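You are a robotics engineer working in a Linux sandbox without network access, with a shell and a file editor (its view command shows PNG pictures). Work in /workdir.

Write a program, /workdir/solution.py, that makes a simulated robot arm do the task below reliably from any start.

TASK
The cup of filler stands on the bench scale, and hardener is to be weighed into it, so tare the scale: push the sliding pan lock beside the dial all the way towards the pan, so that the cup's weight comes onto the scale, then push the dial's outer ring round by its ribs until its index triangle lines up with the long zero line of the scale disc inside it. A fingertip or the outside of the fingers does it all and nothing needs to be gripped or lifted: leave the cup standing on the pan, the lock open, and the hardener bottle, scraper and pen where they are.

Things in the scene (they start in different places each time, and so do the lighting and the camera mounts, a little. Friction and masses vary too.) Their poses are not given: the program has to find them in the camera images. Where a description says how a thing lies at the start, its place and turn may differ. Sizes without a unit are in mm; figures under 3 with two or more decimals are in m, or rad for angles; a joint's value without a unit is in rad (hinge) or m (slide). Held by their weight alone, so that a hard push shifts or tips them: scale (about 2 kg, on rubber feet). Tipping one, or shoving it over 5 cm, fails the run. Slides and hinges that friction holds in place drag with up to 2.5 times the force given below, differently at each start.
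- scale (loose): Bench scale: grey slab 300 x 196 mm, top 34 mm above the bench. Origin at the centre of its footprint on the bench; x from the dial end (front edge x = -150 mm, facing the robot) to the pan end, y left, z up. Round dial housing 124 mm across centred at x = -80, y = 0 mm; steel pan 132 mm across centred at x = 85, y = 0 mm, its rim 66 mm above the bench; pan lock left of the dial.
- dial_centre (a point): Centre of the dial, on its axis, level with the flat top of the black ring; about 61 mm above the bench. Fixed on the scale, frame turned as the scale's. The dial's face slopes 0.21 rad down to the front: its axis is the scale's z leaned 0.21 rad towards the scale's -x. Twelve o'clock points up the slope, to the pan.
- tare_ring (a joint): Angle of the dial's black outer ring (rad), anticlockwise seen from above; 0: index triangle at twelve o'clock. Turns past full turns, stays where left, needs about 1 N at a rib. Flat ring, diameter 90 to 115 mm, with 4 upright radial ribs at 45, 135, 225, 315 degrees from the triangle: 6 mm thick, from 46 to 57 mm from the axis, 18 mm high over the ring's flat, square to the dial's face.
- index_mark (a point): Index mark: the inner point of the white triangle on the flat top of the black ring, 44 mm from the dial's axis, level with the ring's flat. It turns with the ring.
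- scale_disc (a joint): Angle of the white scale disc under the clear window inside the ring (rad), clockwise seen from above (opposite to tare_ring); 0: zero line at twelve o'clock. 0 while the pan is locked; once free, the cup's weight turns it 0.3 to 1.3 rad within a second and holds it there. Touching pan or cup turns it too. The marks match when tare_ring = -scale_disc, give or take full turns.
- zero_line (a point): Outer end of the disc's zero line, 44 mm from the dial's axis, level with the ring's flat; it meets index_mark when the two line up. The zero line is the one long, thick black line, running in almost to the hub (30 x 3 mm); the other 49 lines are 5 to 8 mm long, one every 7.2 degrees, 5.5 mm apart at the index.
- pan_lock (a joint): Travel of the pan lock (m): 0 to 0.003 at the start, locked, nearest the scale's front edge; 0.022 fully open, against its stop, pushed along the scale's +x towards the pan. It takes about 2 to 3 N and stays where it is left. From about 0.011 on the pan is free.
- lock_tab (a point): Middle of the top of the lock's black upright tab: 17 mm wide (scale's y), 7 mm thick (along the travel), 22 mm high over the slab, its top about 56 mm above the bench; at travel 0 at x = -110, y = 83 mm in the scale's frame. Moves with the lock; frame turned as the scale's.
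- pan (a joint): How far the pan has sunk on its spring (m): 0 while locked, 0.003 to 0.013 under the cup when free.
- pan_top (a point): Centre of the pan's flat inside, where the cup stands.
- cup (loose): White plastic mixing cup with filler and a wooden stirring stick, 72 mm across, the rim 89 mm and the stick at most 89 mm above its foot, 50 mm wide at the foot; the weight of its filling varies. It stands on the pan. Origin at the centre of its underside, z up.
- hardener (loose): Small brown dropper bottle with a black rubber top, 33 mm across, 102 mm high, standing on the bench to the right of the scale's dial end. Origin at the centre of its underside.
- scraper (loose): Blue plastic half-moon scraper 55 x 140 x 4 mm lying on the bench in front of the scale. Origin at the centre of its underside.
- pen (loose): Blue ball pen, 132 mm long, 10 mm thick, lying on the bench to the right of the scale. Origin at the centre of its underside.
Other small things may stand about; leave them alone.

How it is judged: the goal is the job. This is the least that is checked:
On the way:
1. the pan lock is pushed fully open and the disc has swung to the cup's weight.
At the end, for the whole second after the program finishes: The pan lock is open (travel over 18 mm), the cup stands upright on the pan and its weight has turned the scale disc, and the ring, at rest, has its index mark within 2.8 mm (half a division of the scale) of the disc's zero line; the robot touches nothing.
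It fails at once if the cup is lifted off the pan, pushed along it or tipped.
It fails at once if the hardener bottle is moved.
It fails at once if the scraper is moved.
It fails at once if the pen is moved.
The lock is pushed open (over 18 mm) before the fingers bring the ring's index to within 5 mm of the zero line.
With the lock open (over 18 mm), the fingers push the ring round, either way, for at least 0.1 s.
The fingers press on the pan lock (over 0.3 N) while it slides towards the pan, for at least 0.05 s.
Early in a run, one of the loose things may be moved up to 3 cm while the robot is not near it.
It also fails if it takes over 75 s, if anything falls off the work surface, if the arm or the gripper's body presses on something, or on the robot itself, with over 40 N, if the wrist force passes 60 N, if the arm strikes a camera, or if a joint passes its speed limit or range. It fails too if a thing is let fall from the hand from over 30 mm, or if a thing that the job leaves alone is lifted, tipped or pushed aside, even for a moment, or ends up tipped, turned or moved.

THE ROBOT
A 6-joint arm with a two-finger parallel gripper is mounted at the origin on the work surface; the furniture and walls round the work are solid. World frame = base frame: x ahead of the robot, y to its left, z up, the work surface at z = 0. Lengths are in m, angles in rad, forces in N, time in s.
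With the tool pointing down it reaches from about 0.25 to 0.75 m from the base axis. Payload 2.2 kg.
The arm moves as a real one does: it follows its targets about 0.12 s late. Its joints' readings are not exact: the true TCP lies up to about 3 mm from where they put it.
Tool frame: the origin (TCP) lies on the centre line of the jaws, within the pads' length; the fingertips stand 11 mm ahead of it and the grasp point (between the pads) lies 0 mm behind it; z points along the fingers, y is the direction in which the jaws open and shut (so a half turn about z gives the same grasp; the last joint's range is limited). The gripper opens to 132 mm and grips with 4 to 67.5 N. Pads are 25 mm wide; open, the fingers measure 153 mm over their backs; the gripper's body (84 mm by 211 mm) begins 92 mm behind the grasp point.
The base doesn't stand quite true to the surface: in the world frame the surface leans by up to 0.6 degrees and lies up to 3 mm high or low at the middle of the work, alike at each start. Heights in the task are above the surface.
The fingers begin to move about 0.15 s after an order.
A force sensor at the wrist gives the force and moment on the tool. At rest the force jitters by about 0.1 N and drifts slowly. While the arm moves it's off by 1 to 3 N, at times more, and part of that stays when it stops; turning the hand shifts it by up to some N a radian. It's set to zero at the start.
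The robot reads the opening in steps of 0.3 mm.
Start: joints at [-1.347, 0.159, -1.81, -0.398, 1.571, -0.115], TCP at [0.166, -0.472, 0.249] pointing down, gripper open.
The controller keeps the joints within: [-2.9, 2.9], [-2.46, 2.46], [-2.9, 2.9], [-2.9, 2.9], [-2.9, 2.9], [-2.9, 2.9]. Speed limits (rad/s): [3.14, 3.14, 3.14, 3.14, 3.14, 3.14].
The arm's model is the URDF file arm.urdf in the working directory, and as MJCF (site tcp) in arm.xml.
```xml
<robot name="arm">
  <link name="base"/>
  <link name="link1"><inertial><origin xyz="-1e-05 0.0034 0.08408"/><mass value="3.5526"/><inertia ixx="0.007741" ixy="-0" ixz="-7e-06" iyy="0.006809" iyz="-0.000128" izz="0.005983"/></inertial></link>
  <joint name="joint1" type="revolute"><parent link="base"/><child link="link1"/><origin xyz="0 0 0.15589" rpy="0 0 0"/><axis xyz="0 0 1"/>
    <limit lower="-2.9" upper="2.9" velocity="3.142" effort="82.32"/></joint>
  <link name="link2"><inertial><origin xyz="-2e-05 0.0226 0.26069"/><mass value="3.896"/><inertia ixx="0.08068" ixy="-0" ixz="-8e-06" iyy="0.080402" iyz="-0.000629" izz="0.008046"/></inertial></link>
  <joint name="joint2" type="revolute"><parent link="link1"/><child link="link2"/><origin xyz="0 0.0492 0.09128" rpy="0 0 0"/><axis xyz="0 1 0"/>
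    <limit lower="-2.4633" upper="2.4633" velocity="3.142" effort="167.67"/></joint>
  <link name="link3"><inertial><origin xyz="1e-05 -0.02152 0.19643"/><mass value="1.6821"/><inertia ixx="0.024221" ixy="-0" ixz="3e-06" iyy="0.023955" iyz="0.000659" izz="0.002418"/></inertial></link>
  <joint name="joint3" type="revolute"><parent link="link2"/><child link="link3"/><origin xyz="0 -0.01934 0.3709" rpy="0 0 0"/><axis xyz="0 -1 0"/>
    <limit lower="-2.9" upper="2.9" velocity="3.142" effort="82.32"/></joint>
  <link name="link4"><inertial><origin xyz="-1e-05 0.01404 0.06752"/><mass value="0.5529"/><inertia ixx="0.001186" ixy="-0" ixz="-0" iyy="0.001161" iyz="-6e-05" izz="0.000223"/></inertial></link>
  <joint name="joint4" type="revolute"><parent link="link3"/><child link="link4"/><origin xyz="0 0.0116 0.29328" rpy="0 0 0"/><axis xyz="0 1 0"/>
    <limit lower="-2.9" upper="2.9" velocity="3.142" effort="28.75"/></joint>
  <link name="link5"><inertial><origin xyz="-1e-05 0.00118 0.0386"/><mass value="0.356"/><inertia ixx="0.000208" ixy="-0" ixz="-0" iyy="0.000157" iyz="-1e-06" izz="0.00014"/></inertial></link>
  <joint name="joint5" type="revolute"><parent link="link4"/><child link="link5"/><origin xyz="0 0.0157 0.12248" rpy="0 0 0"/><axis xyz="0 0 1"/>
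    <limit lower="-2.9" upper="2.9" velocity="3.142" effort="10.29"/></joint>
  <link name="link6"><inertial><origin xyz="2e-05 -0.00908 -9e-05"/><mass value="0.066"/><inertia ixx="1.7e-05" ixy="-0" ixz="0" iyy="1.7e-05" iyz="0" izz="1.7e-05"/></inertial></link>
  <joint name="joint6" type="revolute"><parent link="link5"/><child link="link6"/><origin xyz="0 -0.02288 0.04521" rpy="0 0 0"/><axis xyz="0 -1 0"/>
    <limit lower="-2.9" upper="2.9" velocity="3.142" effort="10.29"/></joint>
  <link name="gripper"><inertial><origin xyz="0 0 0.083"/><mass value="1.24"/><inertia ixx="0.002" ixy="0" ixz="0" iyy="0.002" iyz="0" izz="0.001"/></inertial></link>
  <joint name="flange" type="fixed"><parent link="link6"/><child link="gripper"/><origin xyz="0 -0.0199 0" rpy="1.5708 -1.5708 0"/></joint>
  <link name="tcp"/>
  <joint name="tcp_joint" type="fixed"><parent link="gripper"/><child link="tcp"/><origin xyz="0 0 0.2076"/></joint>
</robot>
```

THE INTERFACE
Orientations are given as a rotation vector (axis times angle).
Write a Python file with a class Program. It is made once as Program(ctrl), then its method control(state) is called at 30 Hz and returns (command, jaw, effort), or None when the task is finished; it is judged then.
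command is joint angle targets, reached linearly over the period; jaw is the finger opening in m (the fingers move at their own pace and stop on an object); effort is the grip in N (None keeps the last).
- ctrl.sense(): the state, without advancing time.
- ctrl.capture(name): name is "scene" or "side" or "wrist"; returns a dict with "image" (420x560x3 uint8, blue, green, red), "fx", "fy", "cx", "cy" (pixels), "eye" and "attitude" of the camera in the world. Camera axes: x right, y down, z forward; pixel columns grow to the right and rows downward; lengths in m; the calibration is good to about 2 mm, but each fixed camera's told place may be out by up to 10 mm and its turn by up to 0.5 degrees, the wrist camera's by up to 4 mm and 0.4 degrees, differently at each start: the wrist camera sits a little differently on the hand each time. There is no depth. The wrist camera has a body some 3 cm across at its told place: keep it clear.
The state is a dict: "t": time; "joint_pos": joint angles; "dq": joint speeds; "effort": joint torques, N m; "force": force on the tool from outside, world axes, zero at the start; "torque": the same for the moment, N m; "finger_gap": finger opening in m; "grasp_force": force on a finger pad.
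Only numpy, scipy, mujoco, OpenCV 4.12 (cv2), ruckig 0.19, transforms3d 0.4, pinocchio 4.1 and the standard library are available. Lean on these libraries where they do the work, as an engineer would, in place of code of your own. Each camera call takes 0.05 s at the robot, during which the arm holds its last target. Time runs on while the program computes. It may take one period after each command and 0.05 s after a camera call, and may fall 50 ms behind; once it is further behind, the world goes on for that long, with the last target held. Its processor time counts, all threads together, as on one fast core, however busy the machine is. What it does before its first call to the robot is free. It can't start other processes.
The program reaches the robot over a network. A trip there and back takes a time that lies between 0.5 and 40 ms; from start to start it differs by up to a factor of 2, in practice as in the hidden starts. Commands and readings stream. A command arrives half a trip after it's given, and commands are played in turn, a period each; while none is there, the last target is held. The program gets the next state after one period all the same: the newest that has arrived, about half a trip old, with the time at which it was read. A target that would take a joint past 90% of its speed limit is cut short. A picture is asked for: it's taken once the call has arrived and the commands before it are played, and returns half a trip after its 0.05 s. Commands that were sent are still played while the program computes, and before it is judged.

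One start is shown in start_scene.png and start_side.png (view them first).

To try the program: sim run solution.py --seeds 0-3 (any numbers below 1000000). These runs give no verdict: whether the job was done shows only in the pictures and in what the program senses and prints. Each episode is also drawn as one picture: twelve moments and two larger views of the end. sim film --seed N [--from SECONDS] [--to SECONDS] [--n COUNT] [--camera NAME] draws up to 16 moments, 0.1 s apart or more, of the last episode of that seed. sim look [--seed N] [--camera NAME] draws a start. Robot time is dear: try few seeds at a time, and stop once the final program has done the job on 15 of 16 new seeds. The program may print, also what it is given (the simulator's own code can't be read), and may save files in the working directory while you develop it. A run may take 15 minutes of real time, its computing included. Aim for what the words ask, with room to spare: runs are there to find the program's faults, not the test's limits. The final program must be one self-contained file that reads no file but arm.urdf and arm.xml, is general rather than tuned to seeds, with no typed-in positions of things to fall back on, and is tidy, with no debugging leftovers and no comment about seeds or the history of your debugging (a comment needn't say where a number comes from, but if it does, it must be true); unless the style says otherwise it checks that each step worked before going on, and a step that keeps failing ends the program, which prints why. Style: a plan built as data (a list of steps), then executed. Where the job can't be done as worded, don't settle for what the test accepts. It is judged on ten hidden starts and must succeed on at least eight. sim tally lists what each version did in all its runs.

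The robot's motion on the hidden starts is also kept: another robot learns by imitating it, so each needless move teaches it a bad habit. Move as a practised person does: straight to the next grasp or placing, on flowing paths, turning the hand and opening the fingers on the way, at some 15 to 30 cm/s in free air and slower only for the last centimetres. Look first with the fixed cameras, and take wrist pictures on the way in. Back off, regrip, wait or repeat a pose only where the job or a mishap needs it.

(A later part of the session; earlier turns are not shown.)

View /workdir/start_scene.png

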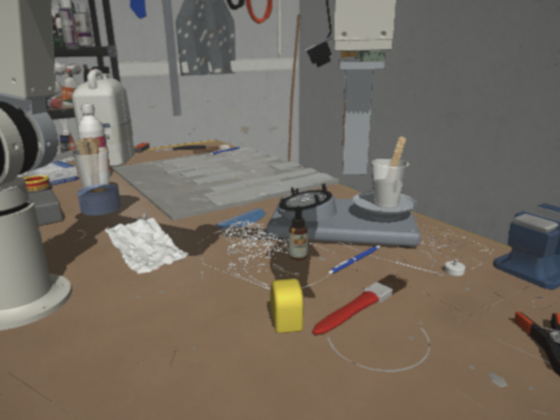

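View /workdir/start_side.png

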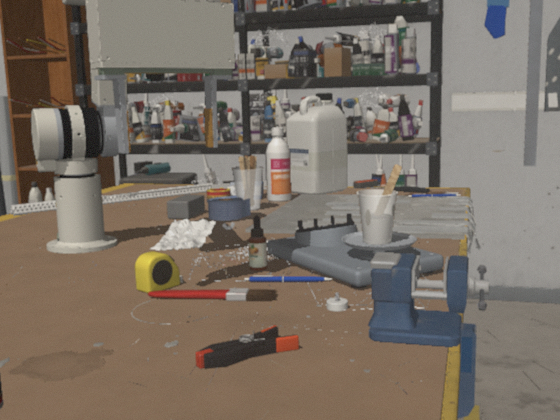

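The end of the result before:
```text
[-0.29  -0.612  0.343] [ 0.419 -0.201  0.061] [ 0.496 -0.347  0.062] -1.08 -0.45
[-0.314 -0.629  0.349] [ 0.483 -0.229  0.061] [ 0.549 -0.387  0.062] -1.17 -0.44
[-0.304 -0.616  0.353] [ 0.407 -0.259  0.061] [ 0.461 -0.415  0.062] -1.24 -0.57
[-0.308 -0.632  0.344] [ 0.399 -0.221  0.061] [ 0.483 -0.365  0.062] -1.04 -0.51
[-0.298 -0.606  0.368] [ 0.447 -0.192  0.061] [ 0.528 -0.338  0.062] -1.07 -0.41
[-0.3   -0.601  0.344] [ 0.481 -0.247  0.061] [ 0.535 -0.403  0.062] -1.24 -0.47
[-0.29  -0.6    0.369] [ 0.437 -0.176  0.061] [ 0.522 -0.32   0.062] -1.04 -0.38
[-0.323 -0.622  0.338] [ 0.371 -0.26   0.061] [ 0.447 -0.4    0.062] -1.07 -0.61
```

```bash
cd /workdir; cat > dev/probe1.py <<'E'
import numpy as np, pickle, os, time, mujoco
from scipy.spatial.transform import Rotation as R
m=mujoco.MjModel.from_xml_path('arm.xml');d=mujoco.MjData(m)
def fk(q):
    d.qpos[:]=q;mujoco.mj_kinematics(m,d);return d.site_xpos[0].copy(),d.site_xmat[0].reshape(3,3).copy()
def ik(q,p,Rt):
    q=q.copy();J=np.zeros((6,6))
    for _ in range(20):
        a,b=fk(q);e=np.r_[p-a,R.from_matrix(Rt@b.T).as_rotvec()]
        mujoco.mj_comPos(m,d);mujoco.mj_jacSite(m,d,J[:3],J[3:],0);q+=np.linalg.solve(J,e)
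    return q
class Program:
    def __init__(s, ctrl):
        s.c=ctrl;s.g=s.run();next(s.g)
    def control(s, st):
        try: return s.g.send(st)
        except StopIteration: return None
    def run(s):
        st=yield
        out=[{n:s.c.capture(n) for n in ("scene","side","wrist")}];log=[]
        q=st['joint_pos']
        Rs=R.from_euler('z',-1.1);Rt=(Rs*R.from_euler('y',-.21)*R.from_euler('x',np.pi)).as_matrix()
        for off,z,T in (((-.05,-.05),.22,1.6),((-.05,.04),.17,.8),((-.05,0),.135,.8)):
            q1=ik(q,np.array([.43,-.22,z])+Rs.apply([*off,0]),Rt);n=int(T*30)
            for i in range(1,n+12):
                u=min(i/n,1);u=u**3*(10-15*u+6*u*u);c=q+(q1-q)*u
                st=yield c,0.,20.
                log.append((c,st))
                if i==n//2+4:
                    w=s.c.capture('wrist');w['st']=s.c.sense();w['st0']=st;out.append(w)
            q=q1;w=s.c.capture('wrist');w['st']=s.c.sense();out.append(w)
        pickle.dump((out,log),open(f'/workdir/data/p1_{time.time_ns()}.pkl','wb'))
E
sim run dev/probe1.py --seeds 0-5
cat > dev/m1.py <<'E'
import pickle,glob,cv2,numpy as np
D=[pickle.load(open(f,'rb'))[0] for f in sorted(glob.glob('data/p1_*'))]
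ims=[d[6]['image'] for d in D]
cv2.imwrite('pics/a.png',np.vstack([np.hstack(ims[i:i+3]) for i in (0,3)]))
ims=[w['image'] for w in D[0][1:]]
cv2.imwrite('pics/b.png',np.vstack([np.hstack(ims[i:i+3]) for i in (0,3)]))
E
python dev/m1.py; ls pics
```

View /workdir/pics/a.png

View /workdir/pics/b.png

```text
seed 0: ran (6.12 s)
  peaks (forces smoothed over 0.04 s; joint_speed as a share of its limit): {'wrist_N': 3.26, 'joint_speed': 0.29}
seed 1: ran (6.07 s)
  peaks (forces smoothed over 0.04 s; joint_speed as a share of its limit): {'wrist_N': 3.26, 'joint_speed': 0.29}
seed 2: ran (6.08 s)
  peaks (forces smoothed over 0.04 s; joint_speed as a share of its limit): {'wrist_N': 3.26, 'joint_speed': 0.29}
seed 3: ran (6.07 s)
  peaks (forces smoothed over 0.04 s; joint_speed as a share of its limit): {'wrist_N': 3.02, 'joint_speed': 0.29}
seed 4: ran (6.07 s)
  peaks (forces smoothed over 0.04 s; joint_speed as a share of its limit): {'wrist_N': 3.02, 'joint_speed': 0.29}
seed 5: ran (6.07 s)
  peaks (forces smoothed over 0.04 s; joint_speed as a share of its limit): {'wrist_N': 3.03, 'joint_speed': 0.29}
seed 0 drawn, picture: /workdir/pics/film_14_0.png
seed 1 drawn, picture: /workdir/pics/film_14_1.png
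seed 2 drawn, picture: /workdir/pics/film_14_2.png
seed 3 drawn, picture: /workdir/pics/film_14_3.png
seed 4 drawn, picture: /workdir/pics/film_14_4.png
seed 5 drawn, picture: /workdir/pics/film_14_5.png
6 run
a.png
b.png
film_14_0.png
film_14_1.png
film_14_2.png
film_14_3.png
film_14_4.png
film_14_5.png
look_1.png
look_2.png
m_scene.png
m_side.png
m_wrist.png
```

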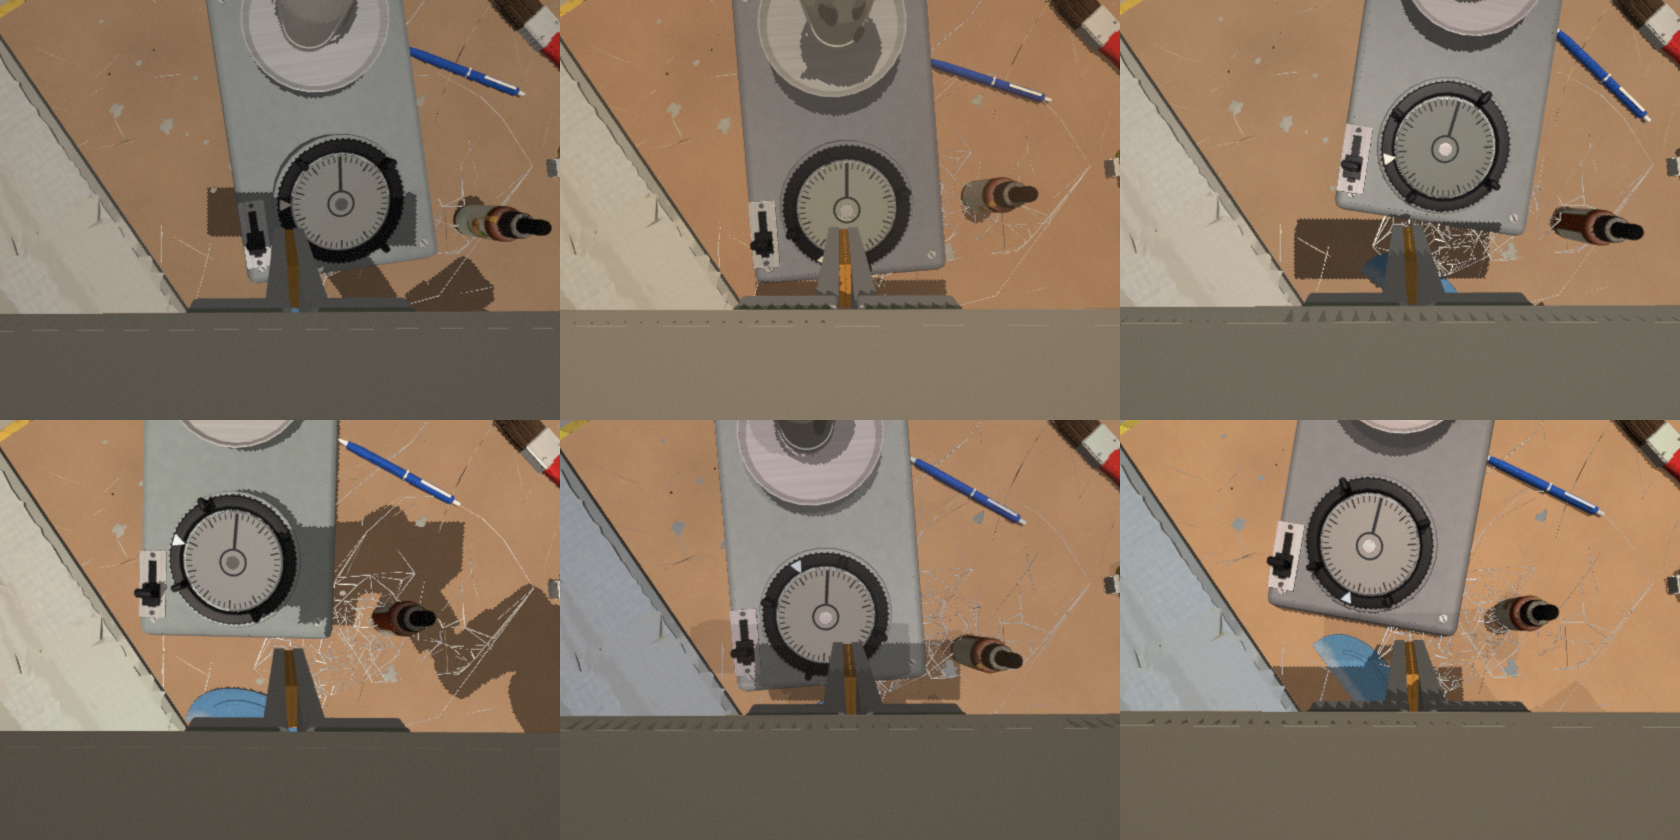

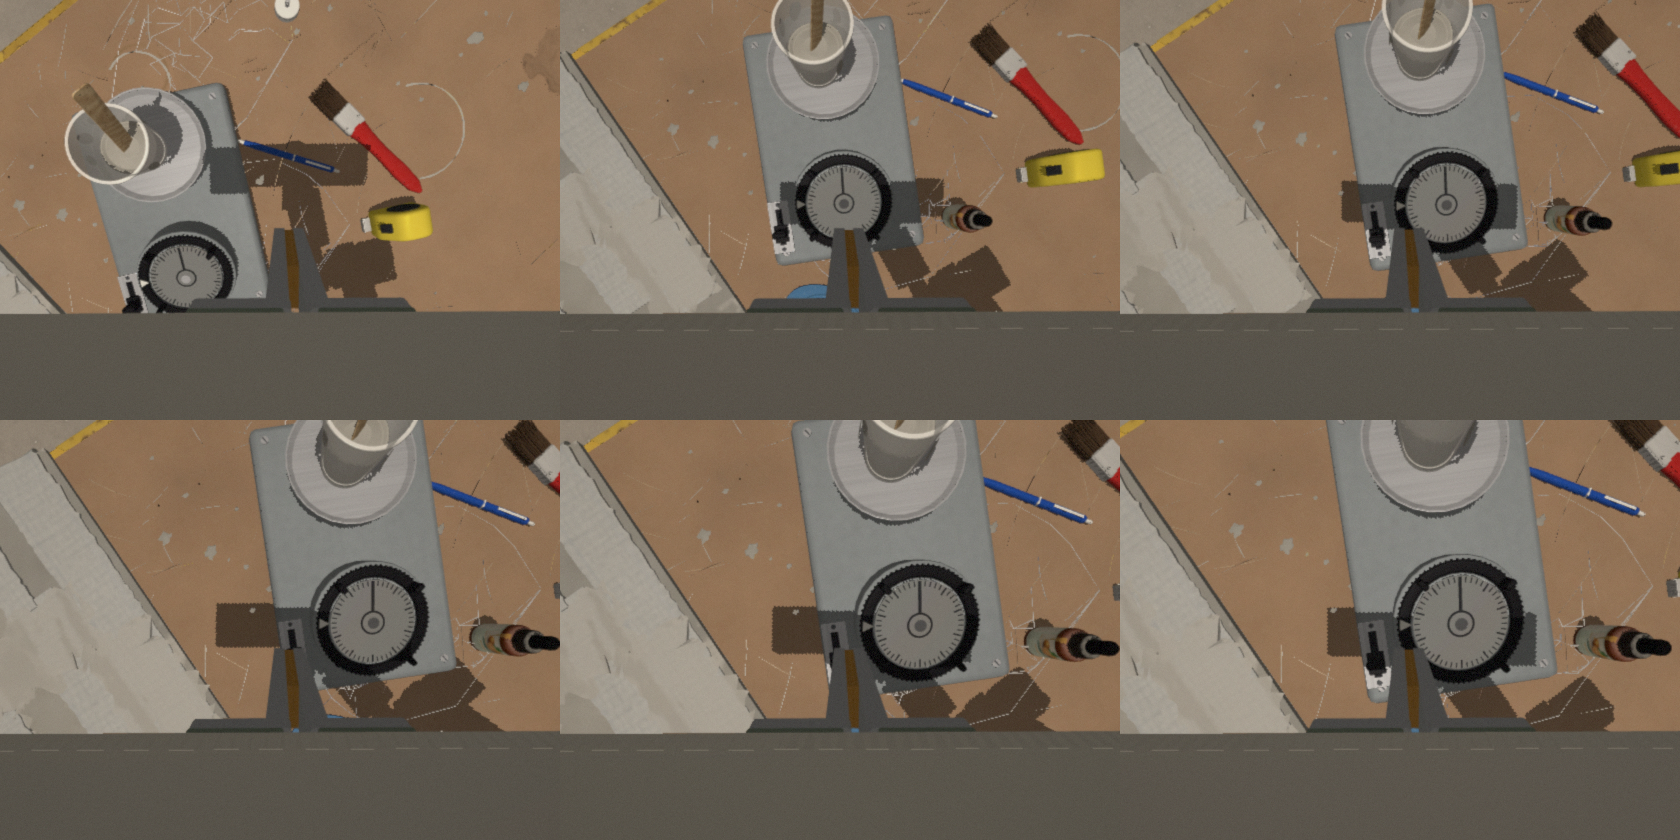

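```bash
cd /workdir; cat > dev/m2.py <<'E'
import pickle,glob,cv2,numpy as np
A=[pickle.load(open(f,'rb')) for f in sorted(glob.glob('data/p1_*'))]
D=[a[0] for a in A]
z=lambda im,x,y:cv2.resize(im[y:y+170,x:x+200],None,fx=4,fy=4,interpolation=cv2.INTER_CUBIC)
cv2.imwrite('pics/a.png',np.vstack([np.hstack([z(D[0][6]['image'],220,125),z(D[2][6]['image'],200,70)]),np.hstack([z(D[3][6]['image'],130,60),z(D[3][6]['image'],190,180)])]))
np.set_printoptions(precision=4,suppress=True,linewidth=200)
import sys;sys.path.insert(0,'dev');from probe1 import fk
for w in D[0][1:]:
    p,Rt=fk(w['st']['joint_pos']);print(w['st']['t'],w.get('st0',{}).get('t'),Rt.T@(w['eye']-p),w.keys())
for c,st in A[0][1][::3]:print(round(st['t'],3),fk(c)[0],(fk(st['joint_pos'])[0]-fk(c)[0])*1000,st['force'],st['finger_gap'])
E
python dev/m2.py
```

View /workdir/pics/a.png

View /workdir/pics/film_14_0.png

```text
1.1583 1.1 [ 0.0841  0.0127 -0.1859] dict_keys(['image', 'fx', 'fy', 'cx', 'cy', 'eye', 'attitude', 'st', 'st0'])
2.2583 None [ 0.0707 -0.0042 -0.187 ] dict_keys(['image', 'fx', 'fy', 'cx', 'cy', 'eye', 'attitude', 'st'])
2.85 2.7917 [ 0.0721  0.0058 -0.1927] dict_keys(['image', 'fx', 'fy', 'cx', 'cy', 'eye', 'attitude', 'st', 'st0'])
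3.5417 None [ 0.0706 -0.0042 -0.187 ] dict_keys(['image', 'fx', 'fy', 'cx', 'cy', 'eye', 'attitude', 'st'])
4.1333 4.075 [ 0.0716 -0.0087 -0.1908] dict_keys(['image', 'fx', 'fy', 'cx', 'cy', 'eye', 'attitude', 'st', 'st0'])
4.825 None [ 0.0707 -0.0042 -0.187 ] dict_keys(['image', 'fx', 'fy', 'cx', 'cy', 'eye', 'attitude', 'st'])
0.2 [ 0.1661 -0.4711  0.2486] [-0.0266 -0.0143 -0.0014] [-0.134  -0.0139 -0.1274] 0.132354
0.3 [ 0.1677 -0.4701  0.2485] [-1.6357 -0.9722  0.1457] [-0.0645  0.0064 -0.0402] 0.132354
0.4 [ 0.1739 -0.4663  0.2479] [-7.5092 -4.6324  0.7098] [-0.7884 -0.7727  0.5111] 0.121002
0.5 [ 0.1864 -0.4583  0.2467] [-15.1819  -9.8607   1.4986] [-1.0816 -0.6242  0.3404] 0.094944
0.6 [ 0.2052 -0.445   0.2449] [-22.6908 -15.8163   2.0824] [-1.8092 -0.827  -0.096 ] 0.06682199999999999
0.7 [ 0.229  -0.426   0.2425] [-29.0286 -22.8358   2.8015] [-1.9932 -0.8857  0.0062] 0.038442
0.8 [ 0.2554 -0.4012  0.2396] [-32.9388 -30.2474   3.4937] [-1.383  -0.4865 -1.1486] 0.010577999999999999
0.9 [ 0.2819 -0.3715  0.2363] [-33.5966 -36.7563   3.9327] [-1.2371 -1.7501 -0.6611] 0.00129
1.0 [ 0.3058 -0.3386  0.233 ] [-31.0723 -41.2721   4.1332] [ 0.3284 -0.159  -1.3349] 0.000516
1.1 [ 0.3257 -0.3049  0.2297] [-26.1908 -42.8925   4.0712] [ 0.4944 -0.2229 -0.8034] 0.000516
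1.258 [ 0.3405 -0.2731  0.2267] [-15.8128 -32.1439   2.6661] [-1.4897 -1.0559 -0.5235] 0.000516
1.358 [ 0.3507 -0.2455  0.2242] [-13.3018 -35.6103   3.6038] [-0.0002  2.1771 -1.4902] 0.000516
1.458 [ 0.357  -0.2239  0.2223] [ -9.1581 -29.2286   2.4948] [ 0.2252  0.3646 -1.4194] 0.000516
1.558 [ 0.3605 -0.2092  0.221 ] [ -5.4729 -20.6407   1.6674] [-0.9696  1.6706 -0.2059] 0.000516
1.658 [ 0.3622 -0.2011  0.2203] [ -2.8471 -12.0187   0.9762] [ 0.253   1.0753 -0.127 ] 0.000516
1.758 [ 0.3627 -0.1983  0.22  ] [-1.1591 -4.9471  0.4507] [-0.375   1.3021 -1.3856] 0.000516
1.858 [ 0.3628 -0.1981  0.22  ] [-0.2251 -1.0434  0.1986] [ 0.0691 -0.0103 -0.6612] 0.000516
1.958 [ 0.3628 -0.1981  0.22  ] [ 0.0456 -0.2522  0.1652] [-0.0459  0.0671 -0.7434] 0.000516
2.058 [ 0.3628 -0.1981  0.22  ] [ 0.051  -0.2676  0.1752] [-0.1265  0.2358 -0.7204] 0.000516
2.158 [ 0.3628 -0.1981  0.22  ] [-0.0021 -0.2455  0.1085] [-0.3288  0.3151 -0.8796] 0.000516
2.325 [ 0.3632 -0.198   0.2198] [-0.4932 -0.3517  0.231 ] [-0.2754  0.2241 -0.8686] 0.000516
2.425 [ 0.3682 -0.1963  0.2174] [-5.0885 -1.782   2.8848] [-0.5744 -0.0566 -1.1769] 0.000516
2.525 [ 0.3803 -0.1919  0.2112] [-14.0713  -4.2623   8.155 ] [-1.8901 -0.6337  0.8488] 0.000516
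2.625 [ 0.3978 -0.1843  0.2013] [-22.3703  -7.419   11.277 ] [-1.0749 -0.6607 -0.3921] 0.000516
2.725 [ 0.4163 -0.1746  0.1896] [-24.8825 -10.73    14.4311] [ 0.0885  0.5106 -1.5835] 0.000516
2.883 [ 0.4315 -0.1653  0.1789] [-13.3031  -5.7483   7.2785] [ 1.8084 -0.0331 -1.1773] 0.000516
2.983 [ 0.4403 -0.1592  0.1721] [-13.3187  -5.9956   7.1618] [-0.6227 -0.841  -0.077 ] 0.000516
3.083 [ 0.4429 -0.1573  0.17  ] [-7.2081 -2.2815  3.3002] [ 0.7956  1.5191 -0.3218] 0.000516
3.183 [ 0.443  -0.1573  0.17  ] [-2.5684  0.4004 -0.0924] [ 0.0071  0.0145 -1.1777] 0.000516
3.283 [ 0.443  -0.1573  0.17  ] [-1.0325  0.5839 -0.2845] [-0.2635  0.0133 -0.3558] 0.000516
3.383 [ 0.443  -0.1573  0.17  ] [-0.4783  0.3274  0.1459] [-0.5639 -0.0718 -0.5353] 0.000516
3.483 [ 0.443  -0.1573  0.17  ] [-0.2432  0.2305  0.2236] [-0.7049  0.1774 -0.3718] 0.000516
3.642 [ 0.4424 -0.1576  0.1694] [0.4236 0.516  0.7104] [-0.7546  0.0033 -0.6089] 0.000516
3.742 [ 0.4396 -0.1595  0.166 ] [3.8842 2.1329 4.3205] [-0.8708 -0.0099 -0.8815] 0.000516
3.842 [ 0.4338 -0.163   0.1596] [10.5759  4.5133 10.7127] [0.8269 0.4746 0.889 ] 0.000516
3.942 [ 0.4259 -0.1673  0.1515] [12.4993  6.0463 12.169 ] [-0.642   0.9205 -1.3672] 0.000516
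4.042 [ 0.4177 -0.1712  0.1438] [12.8437  6.0432 11.5248] [-0.3713 -0.0042  0.1688] 0.000516
4.2 [ 0.4113 -0.1739  0.1382] [7.3307 3.6002 5.5668] [-0.2247 -0.33   -0.6511] 0.000516
4.3 [ 0.4079 -0.1752  0.1355] [6.5502 2.5096 4.9905] [ 0.077  -0.2764 -0.1784] 0.000516
4.4 [ 0.4073 -0.1754  0.135 ] [2.4581 1.1033 1.7199] [-1.3862  0.1956 -0.9543] 0.000516
4.5 [ 0.4073 -0.1754  0.135 ] [0.5439 0.3111 0.2566] [-0.311  -0.0288 -0.6285] 0.000516
4.6 [ 0.4073 -0.1754  0.135 ] [ 0.4718 -0.0933  0.3551] [-0.1738  0.1003 -0.2872] 0.000516
4.7 [ 0.4073 -0.1754  0.135 ] [ 0.3598 -0.1316  0.2893] [-0.4667  0.02   -0.2417] 0.000516
```

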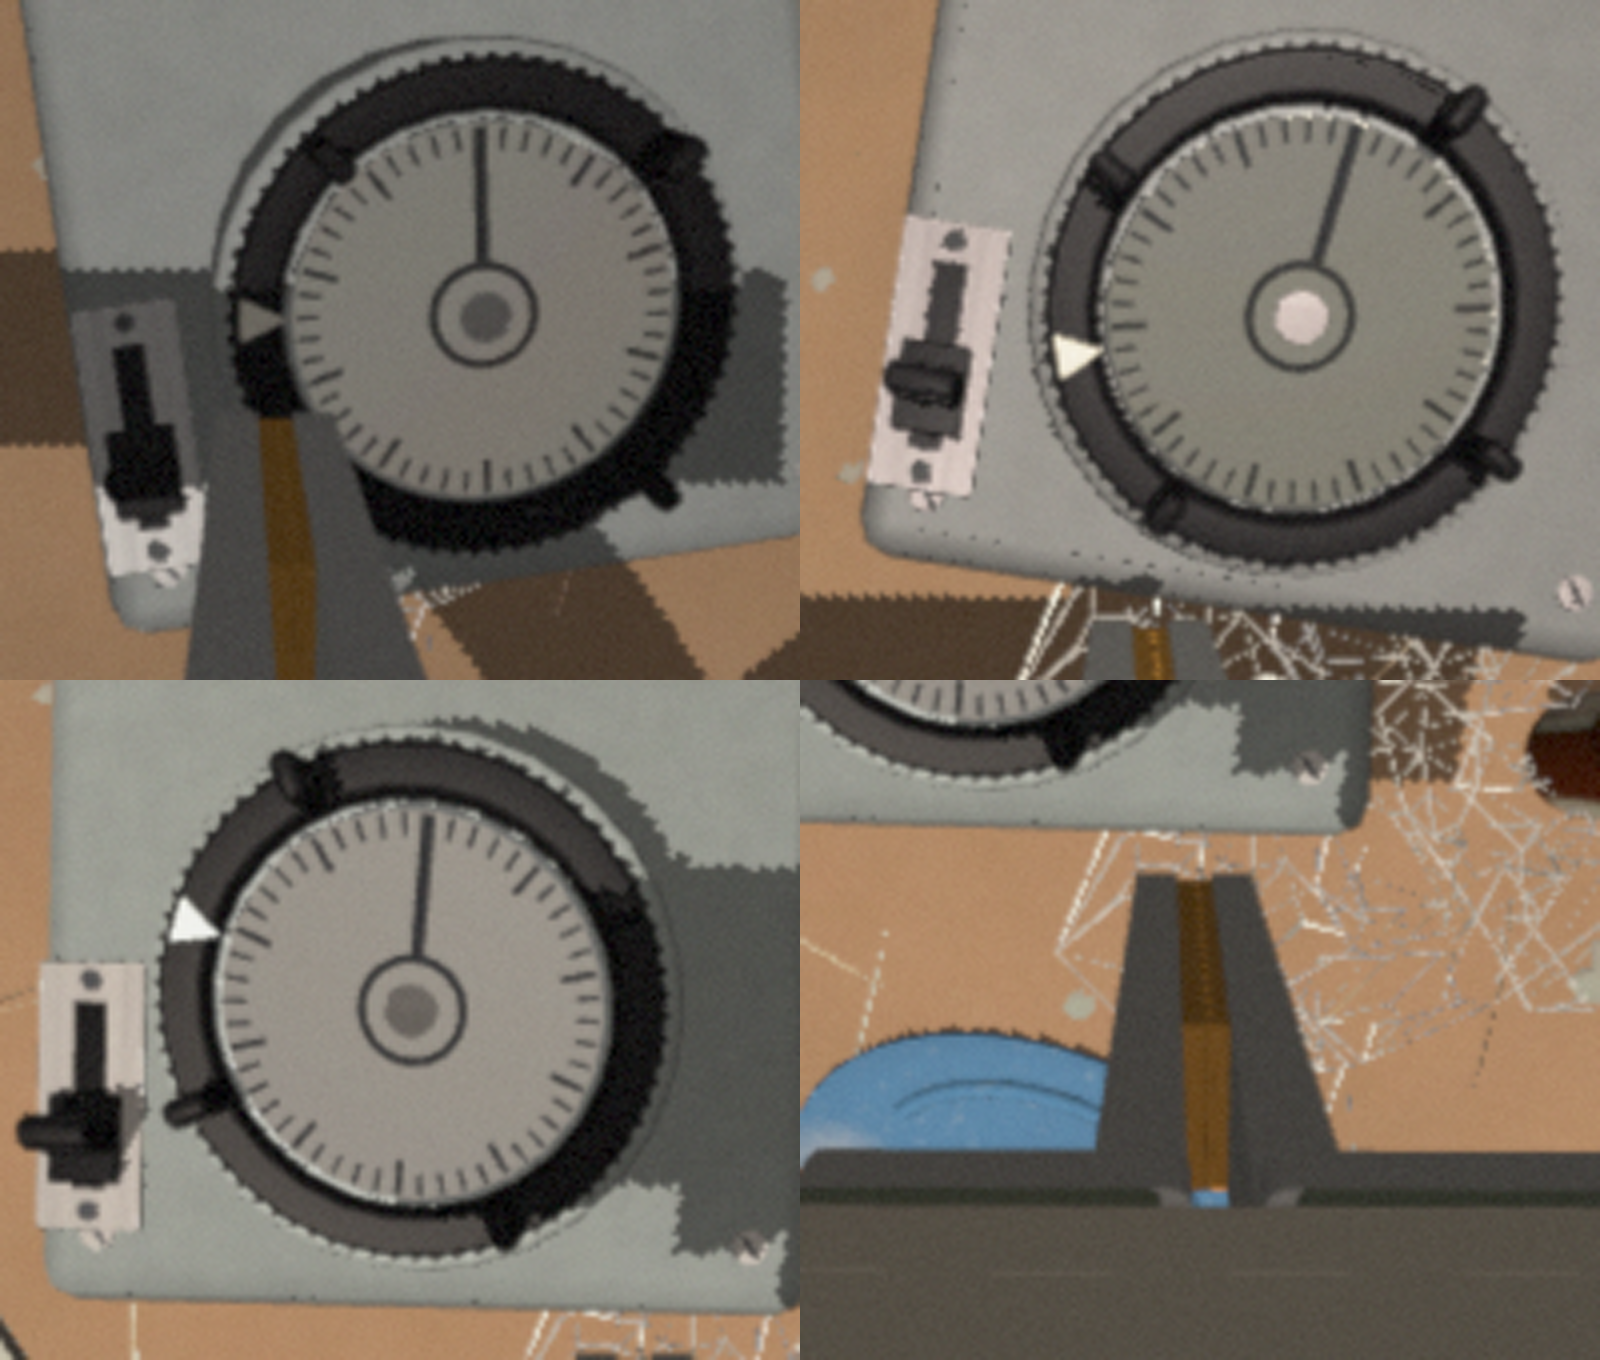

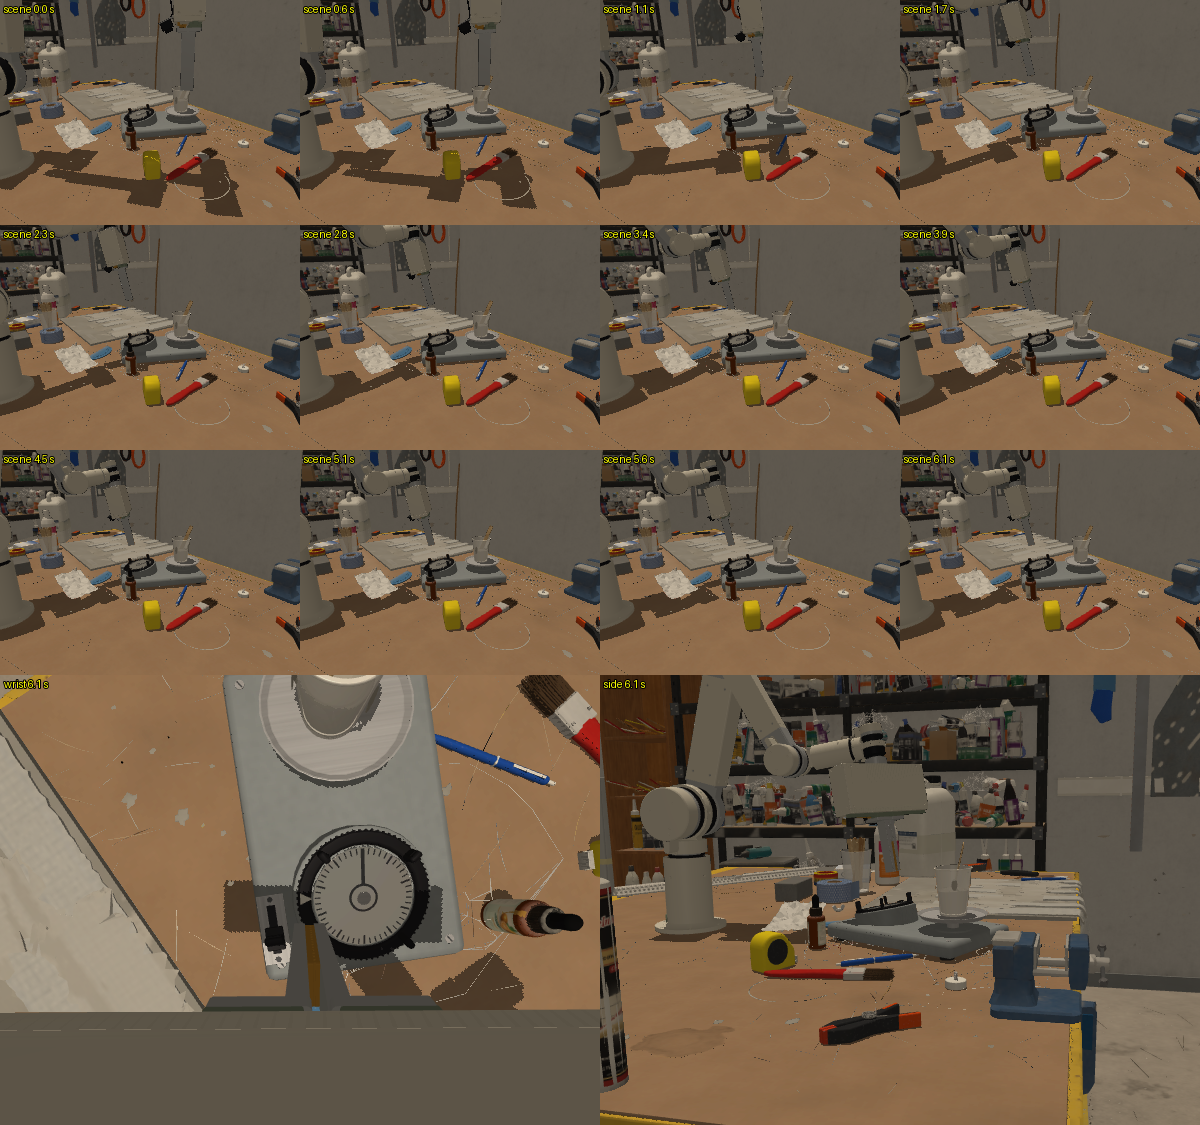

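```bash
cd /workdir; cat > dev/vis.py <<'E'
import cv2, numpy as np
from scipy.spatial.transform import Rotation
from scipy.optimize import least_squares
cv2.setNumThreads(1)
SLOPE=0.21; DIAL_HEIGHT=.061
def turn(axis,a): return Rotation.from_euler(axis,a).as_matrix()
FACE=turn('y',-SLOPE)
def circle(r,a,h=0.):
    r,a,h=np.broadcast_arrays(r,a,h)
    return np.stack([r*np.cos(a),r*np.sin(a),h],-1)
def grid(*axes): return np.stack(np.meshgrid(*axes,indexing='ij'),-1)
def on_slab(p): return np.asarray(p,float)-[-.08,0,DIAL_HEIGHT]
class Picture:
    def __init__(s,shot):
        s.eye=shot['eye']; s.axes=Rotation.from_rotvec(shot['attitude']).as_matrix()
        s.focal=np.array([shot['fx'],shot['fy']]); s.mid=np.array([shot['cx'],shot['cy']])
        im=shot['image'].astype(np.float32)+8
        s.light=cv2.log(cv2.cvtColor(im,cv2.COLOR_BGR2GRAY))
        s.warmth=cv2.log(im[...,2]/im[...,0])
    def pixels(s,p):
        c=(p.reshape(-1,3)-s.eye)@s.axes
        return (c[:,:2]/np.maximum(c[:,2:],1e-3)*s.focal+s.mid).reshape(p.shape[:-1]+(2,))
    def sample(s,ch,p):
        uv=s.pixels(p).astype(np.float32)
        return cv2.remap(ch,uv.reshape(-1,uv.shape[-2],2),None,cv2.INTER_LINEAR,borderValue=np.nan).reshape(p.shape[:-1])
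A=np.linspace(0,2*np.pi,16,endpoint=False)
RING=circle(.051,A)@FACE.T; DISC=circle(.025,A[::2])@FACE.T
SLAB=on_slab(grid([-.135,-.07,0,.07,.135],[-.085,0,.085],[.03]).reshape(-1,3))
def bench_points(): pass
E
cat > dev/t2.py <<'E'
import pickle,glob,sys,time;sys.path.insert(0,'dev')
from vis import *
D=[pickle.load(open(f,'rb'))[0] for f in sorted(glob.glob('data/p1_*'))]
# manual-ish init then rectify
init=[(.40,-.22,-1.04),(.42,-.2,-1.08),(.48,-.23,-1.2),(.41,-.26,-1.1),(.447,-.19,-1.07),(.48,-.247,-1.24)]
def find(pic,c,yaw):
    Rm=turn('z',yaw)@FACE
    g=np.arange(-70,71)*.002
    im=pic.sample(pic.light,c+grid(g,g,[0])[:,:,0]@Rm.T); im=np.nan_to_num(im,nan=np.nanmedian(im))
    k=np.arange(-33,34)*2.;r=np.hypot(*np.meshgrid(k,k));ring=(abs(r-51)<5)*1.;o=((abs(r-38)<4)|(abs(r-63)<3))*1.
    sc=cv2.matchTemplate(im,(o/o.sum()-ring/ring.sum()).astype('f4'),cv2.TM_CCORR)
    i,j=np.unravel_index(sc.argmax(),sc.shape);p=c+Rm@[g[i+33],g[j+33],0]
    return pic.eye+(p-pic.eye)*(DIAL_HEIGHT-pic.eye[2])/(p[2]-pic.eye[2]),sc.max()
def yawscan(pic,c,y0,span,n):
    ys=y0+np.linspace(-span,span,n);off=np.arange(-8,9,2)*.001
    E=[on_slab(grid(np.linspace(-.13,.12,26),s*(.098+off),[.026])[:,:,0]) for s in(1,-1)]
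    E.append(on_slab(grid(-.15-off,np.linspace(-.08,.08,26),[.026])[:,:,0].swapaxes(0,1)))
    E=np.array(E);P=np.array([c+E@turn('z',y).T for y in ys])
    w=np.clip(pic.sample(pic.warmth,P),.1,.45);g=np.nan_to_num(np.diff(w,axis=-1)).mean(2)
    sc=(np.maximum(g,0)**2).sum((1,2));return ys[sc.argmax()],sc.max()
out=[]
for d in D:
    c=np.array([.44,-.22,.061]);y=-1.1
    for w in d[1:]:
        pic=Picture(w);c,s=find(pic,c,y);y,s2=yawscan(pic,c,y,.3,61);y,s2=yawscan(pic,c,y,.02,21);print(c.round(4),round(s,2),round(y,3),round(s2,3))
    print();out.append((c,y))
pickle.dump(out,open('data/poses.pkl','wb'))
E
python dev/t2.py
```

```text
[ 0.3751 -0.2206  0.061 ] 0.97 -0.958 0.081
[ 0.3735 -0.2217  0.061 ] 1.12 -0.956 0.2
[ 0.3745 -0.2233  0.061 ] 1.21 -0.956 0.184
[ 0.3745 -0.2233  0.061 ] 1.31 -0.952 0.172
[ 0.3745 -0.2233  0.061 ] 1.38 -0.952 0.173
[ 0.3745 -0.2233  0.061 ] 1.22 -0.956 0.177

[ 0.4169 -0.1953  0.061 ] 0.89 -1.018 0.076
[ 0.4142 -0.1947  0.061 ] 0.93 -1.026 0.15
[ 0.4152 -0.1964  0.061 ] 0.81 -1.026 0.146
[ 0.4152 -0.1964  0.061 ] 0.76 -1.026 0.133
[ 0.4152 -0.1964  0.061 ] 0.78 -1.026 0.14
[ 0.4152 -0.1964  0.061 ] 0.84 -1.026 0.156

[ 0.4098 -0.2584  0.061 ] 1.18 -1.25 0.149
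[ 0.4098 -0.2584  0.061 ] 0.81 -1.252 0.171
[ 0.4098 -0.2584  0.061 ] 0.82 -1.254 0.194
[ 0.4098 -0.2584  0.061 ] 0.85 -1.256 0.168
[ 0.4098 -0.2584  0.061 ] 0.85 -1.256 0.156
[ 0.4098 -0.2584  0.061 ] 0.84 -1.256 0.153

[ 0.4852 -0.2264  0.061 ] 0.88 -1.126 0.155
[ 0.4843 -0.229   0.061 ] 0.77 -1.134 0.181
[ 0.4862 -0.2282  0.061 ] 0.98 -1.13 0.183
[ 0.4862 -0.2282  0.061 ] 1.12 -1.132 0.175
[ 0.4862 -0.2282  0.061 ] 1.04 -1.12 0.151
[ 0.4862 -0.2282  0.061 ] 1.08 -1.132 0.152

[ 0.4368 -0.1972  0.061 ] 0.76 -1.014 0.067
[ 0.4368 -0.1972  0.061 ] 1.04 -1.018 0.163
[ 0.4368 -0.1972  0.061 ] 0.88 -1.018 0.165
[ 0.4368 -0.1972  0.061 ] 0.85 -1.016 0.153
[ 0.4368 -0.1972  0.061 ] 0.88 -1.016 0.159
[ 0.4368 -0.1972  0.061 ] 0.91 -1.028 0.159

[ 0.4775 -0.2476  0.061 ] 1.13 -1.278 0.176
[ 0.4794 -0.247   0.061 ] 1.15 -1.278 0.169
[ 0.4794 -0.247   0.061 ] 1.1 -1.28 0.165
[ 0.4794 -0.247   0.061 ] 1.04 -1.28 0.148
[ 0.4794 -0.247   0.061 ] 1.07 -1.28 0.151
[ 0.4794 -0.247   0.061 ] 1.11 -1.28 0.135
```

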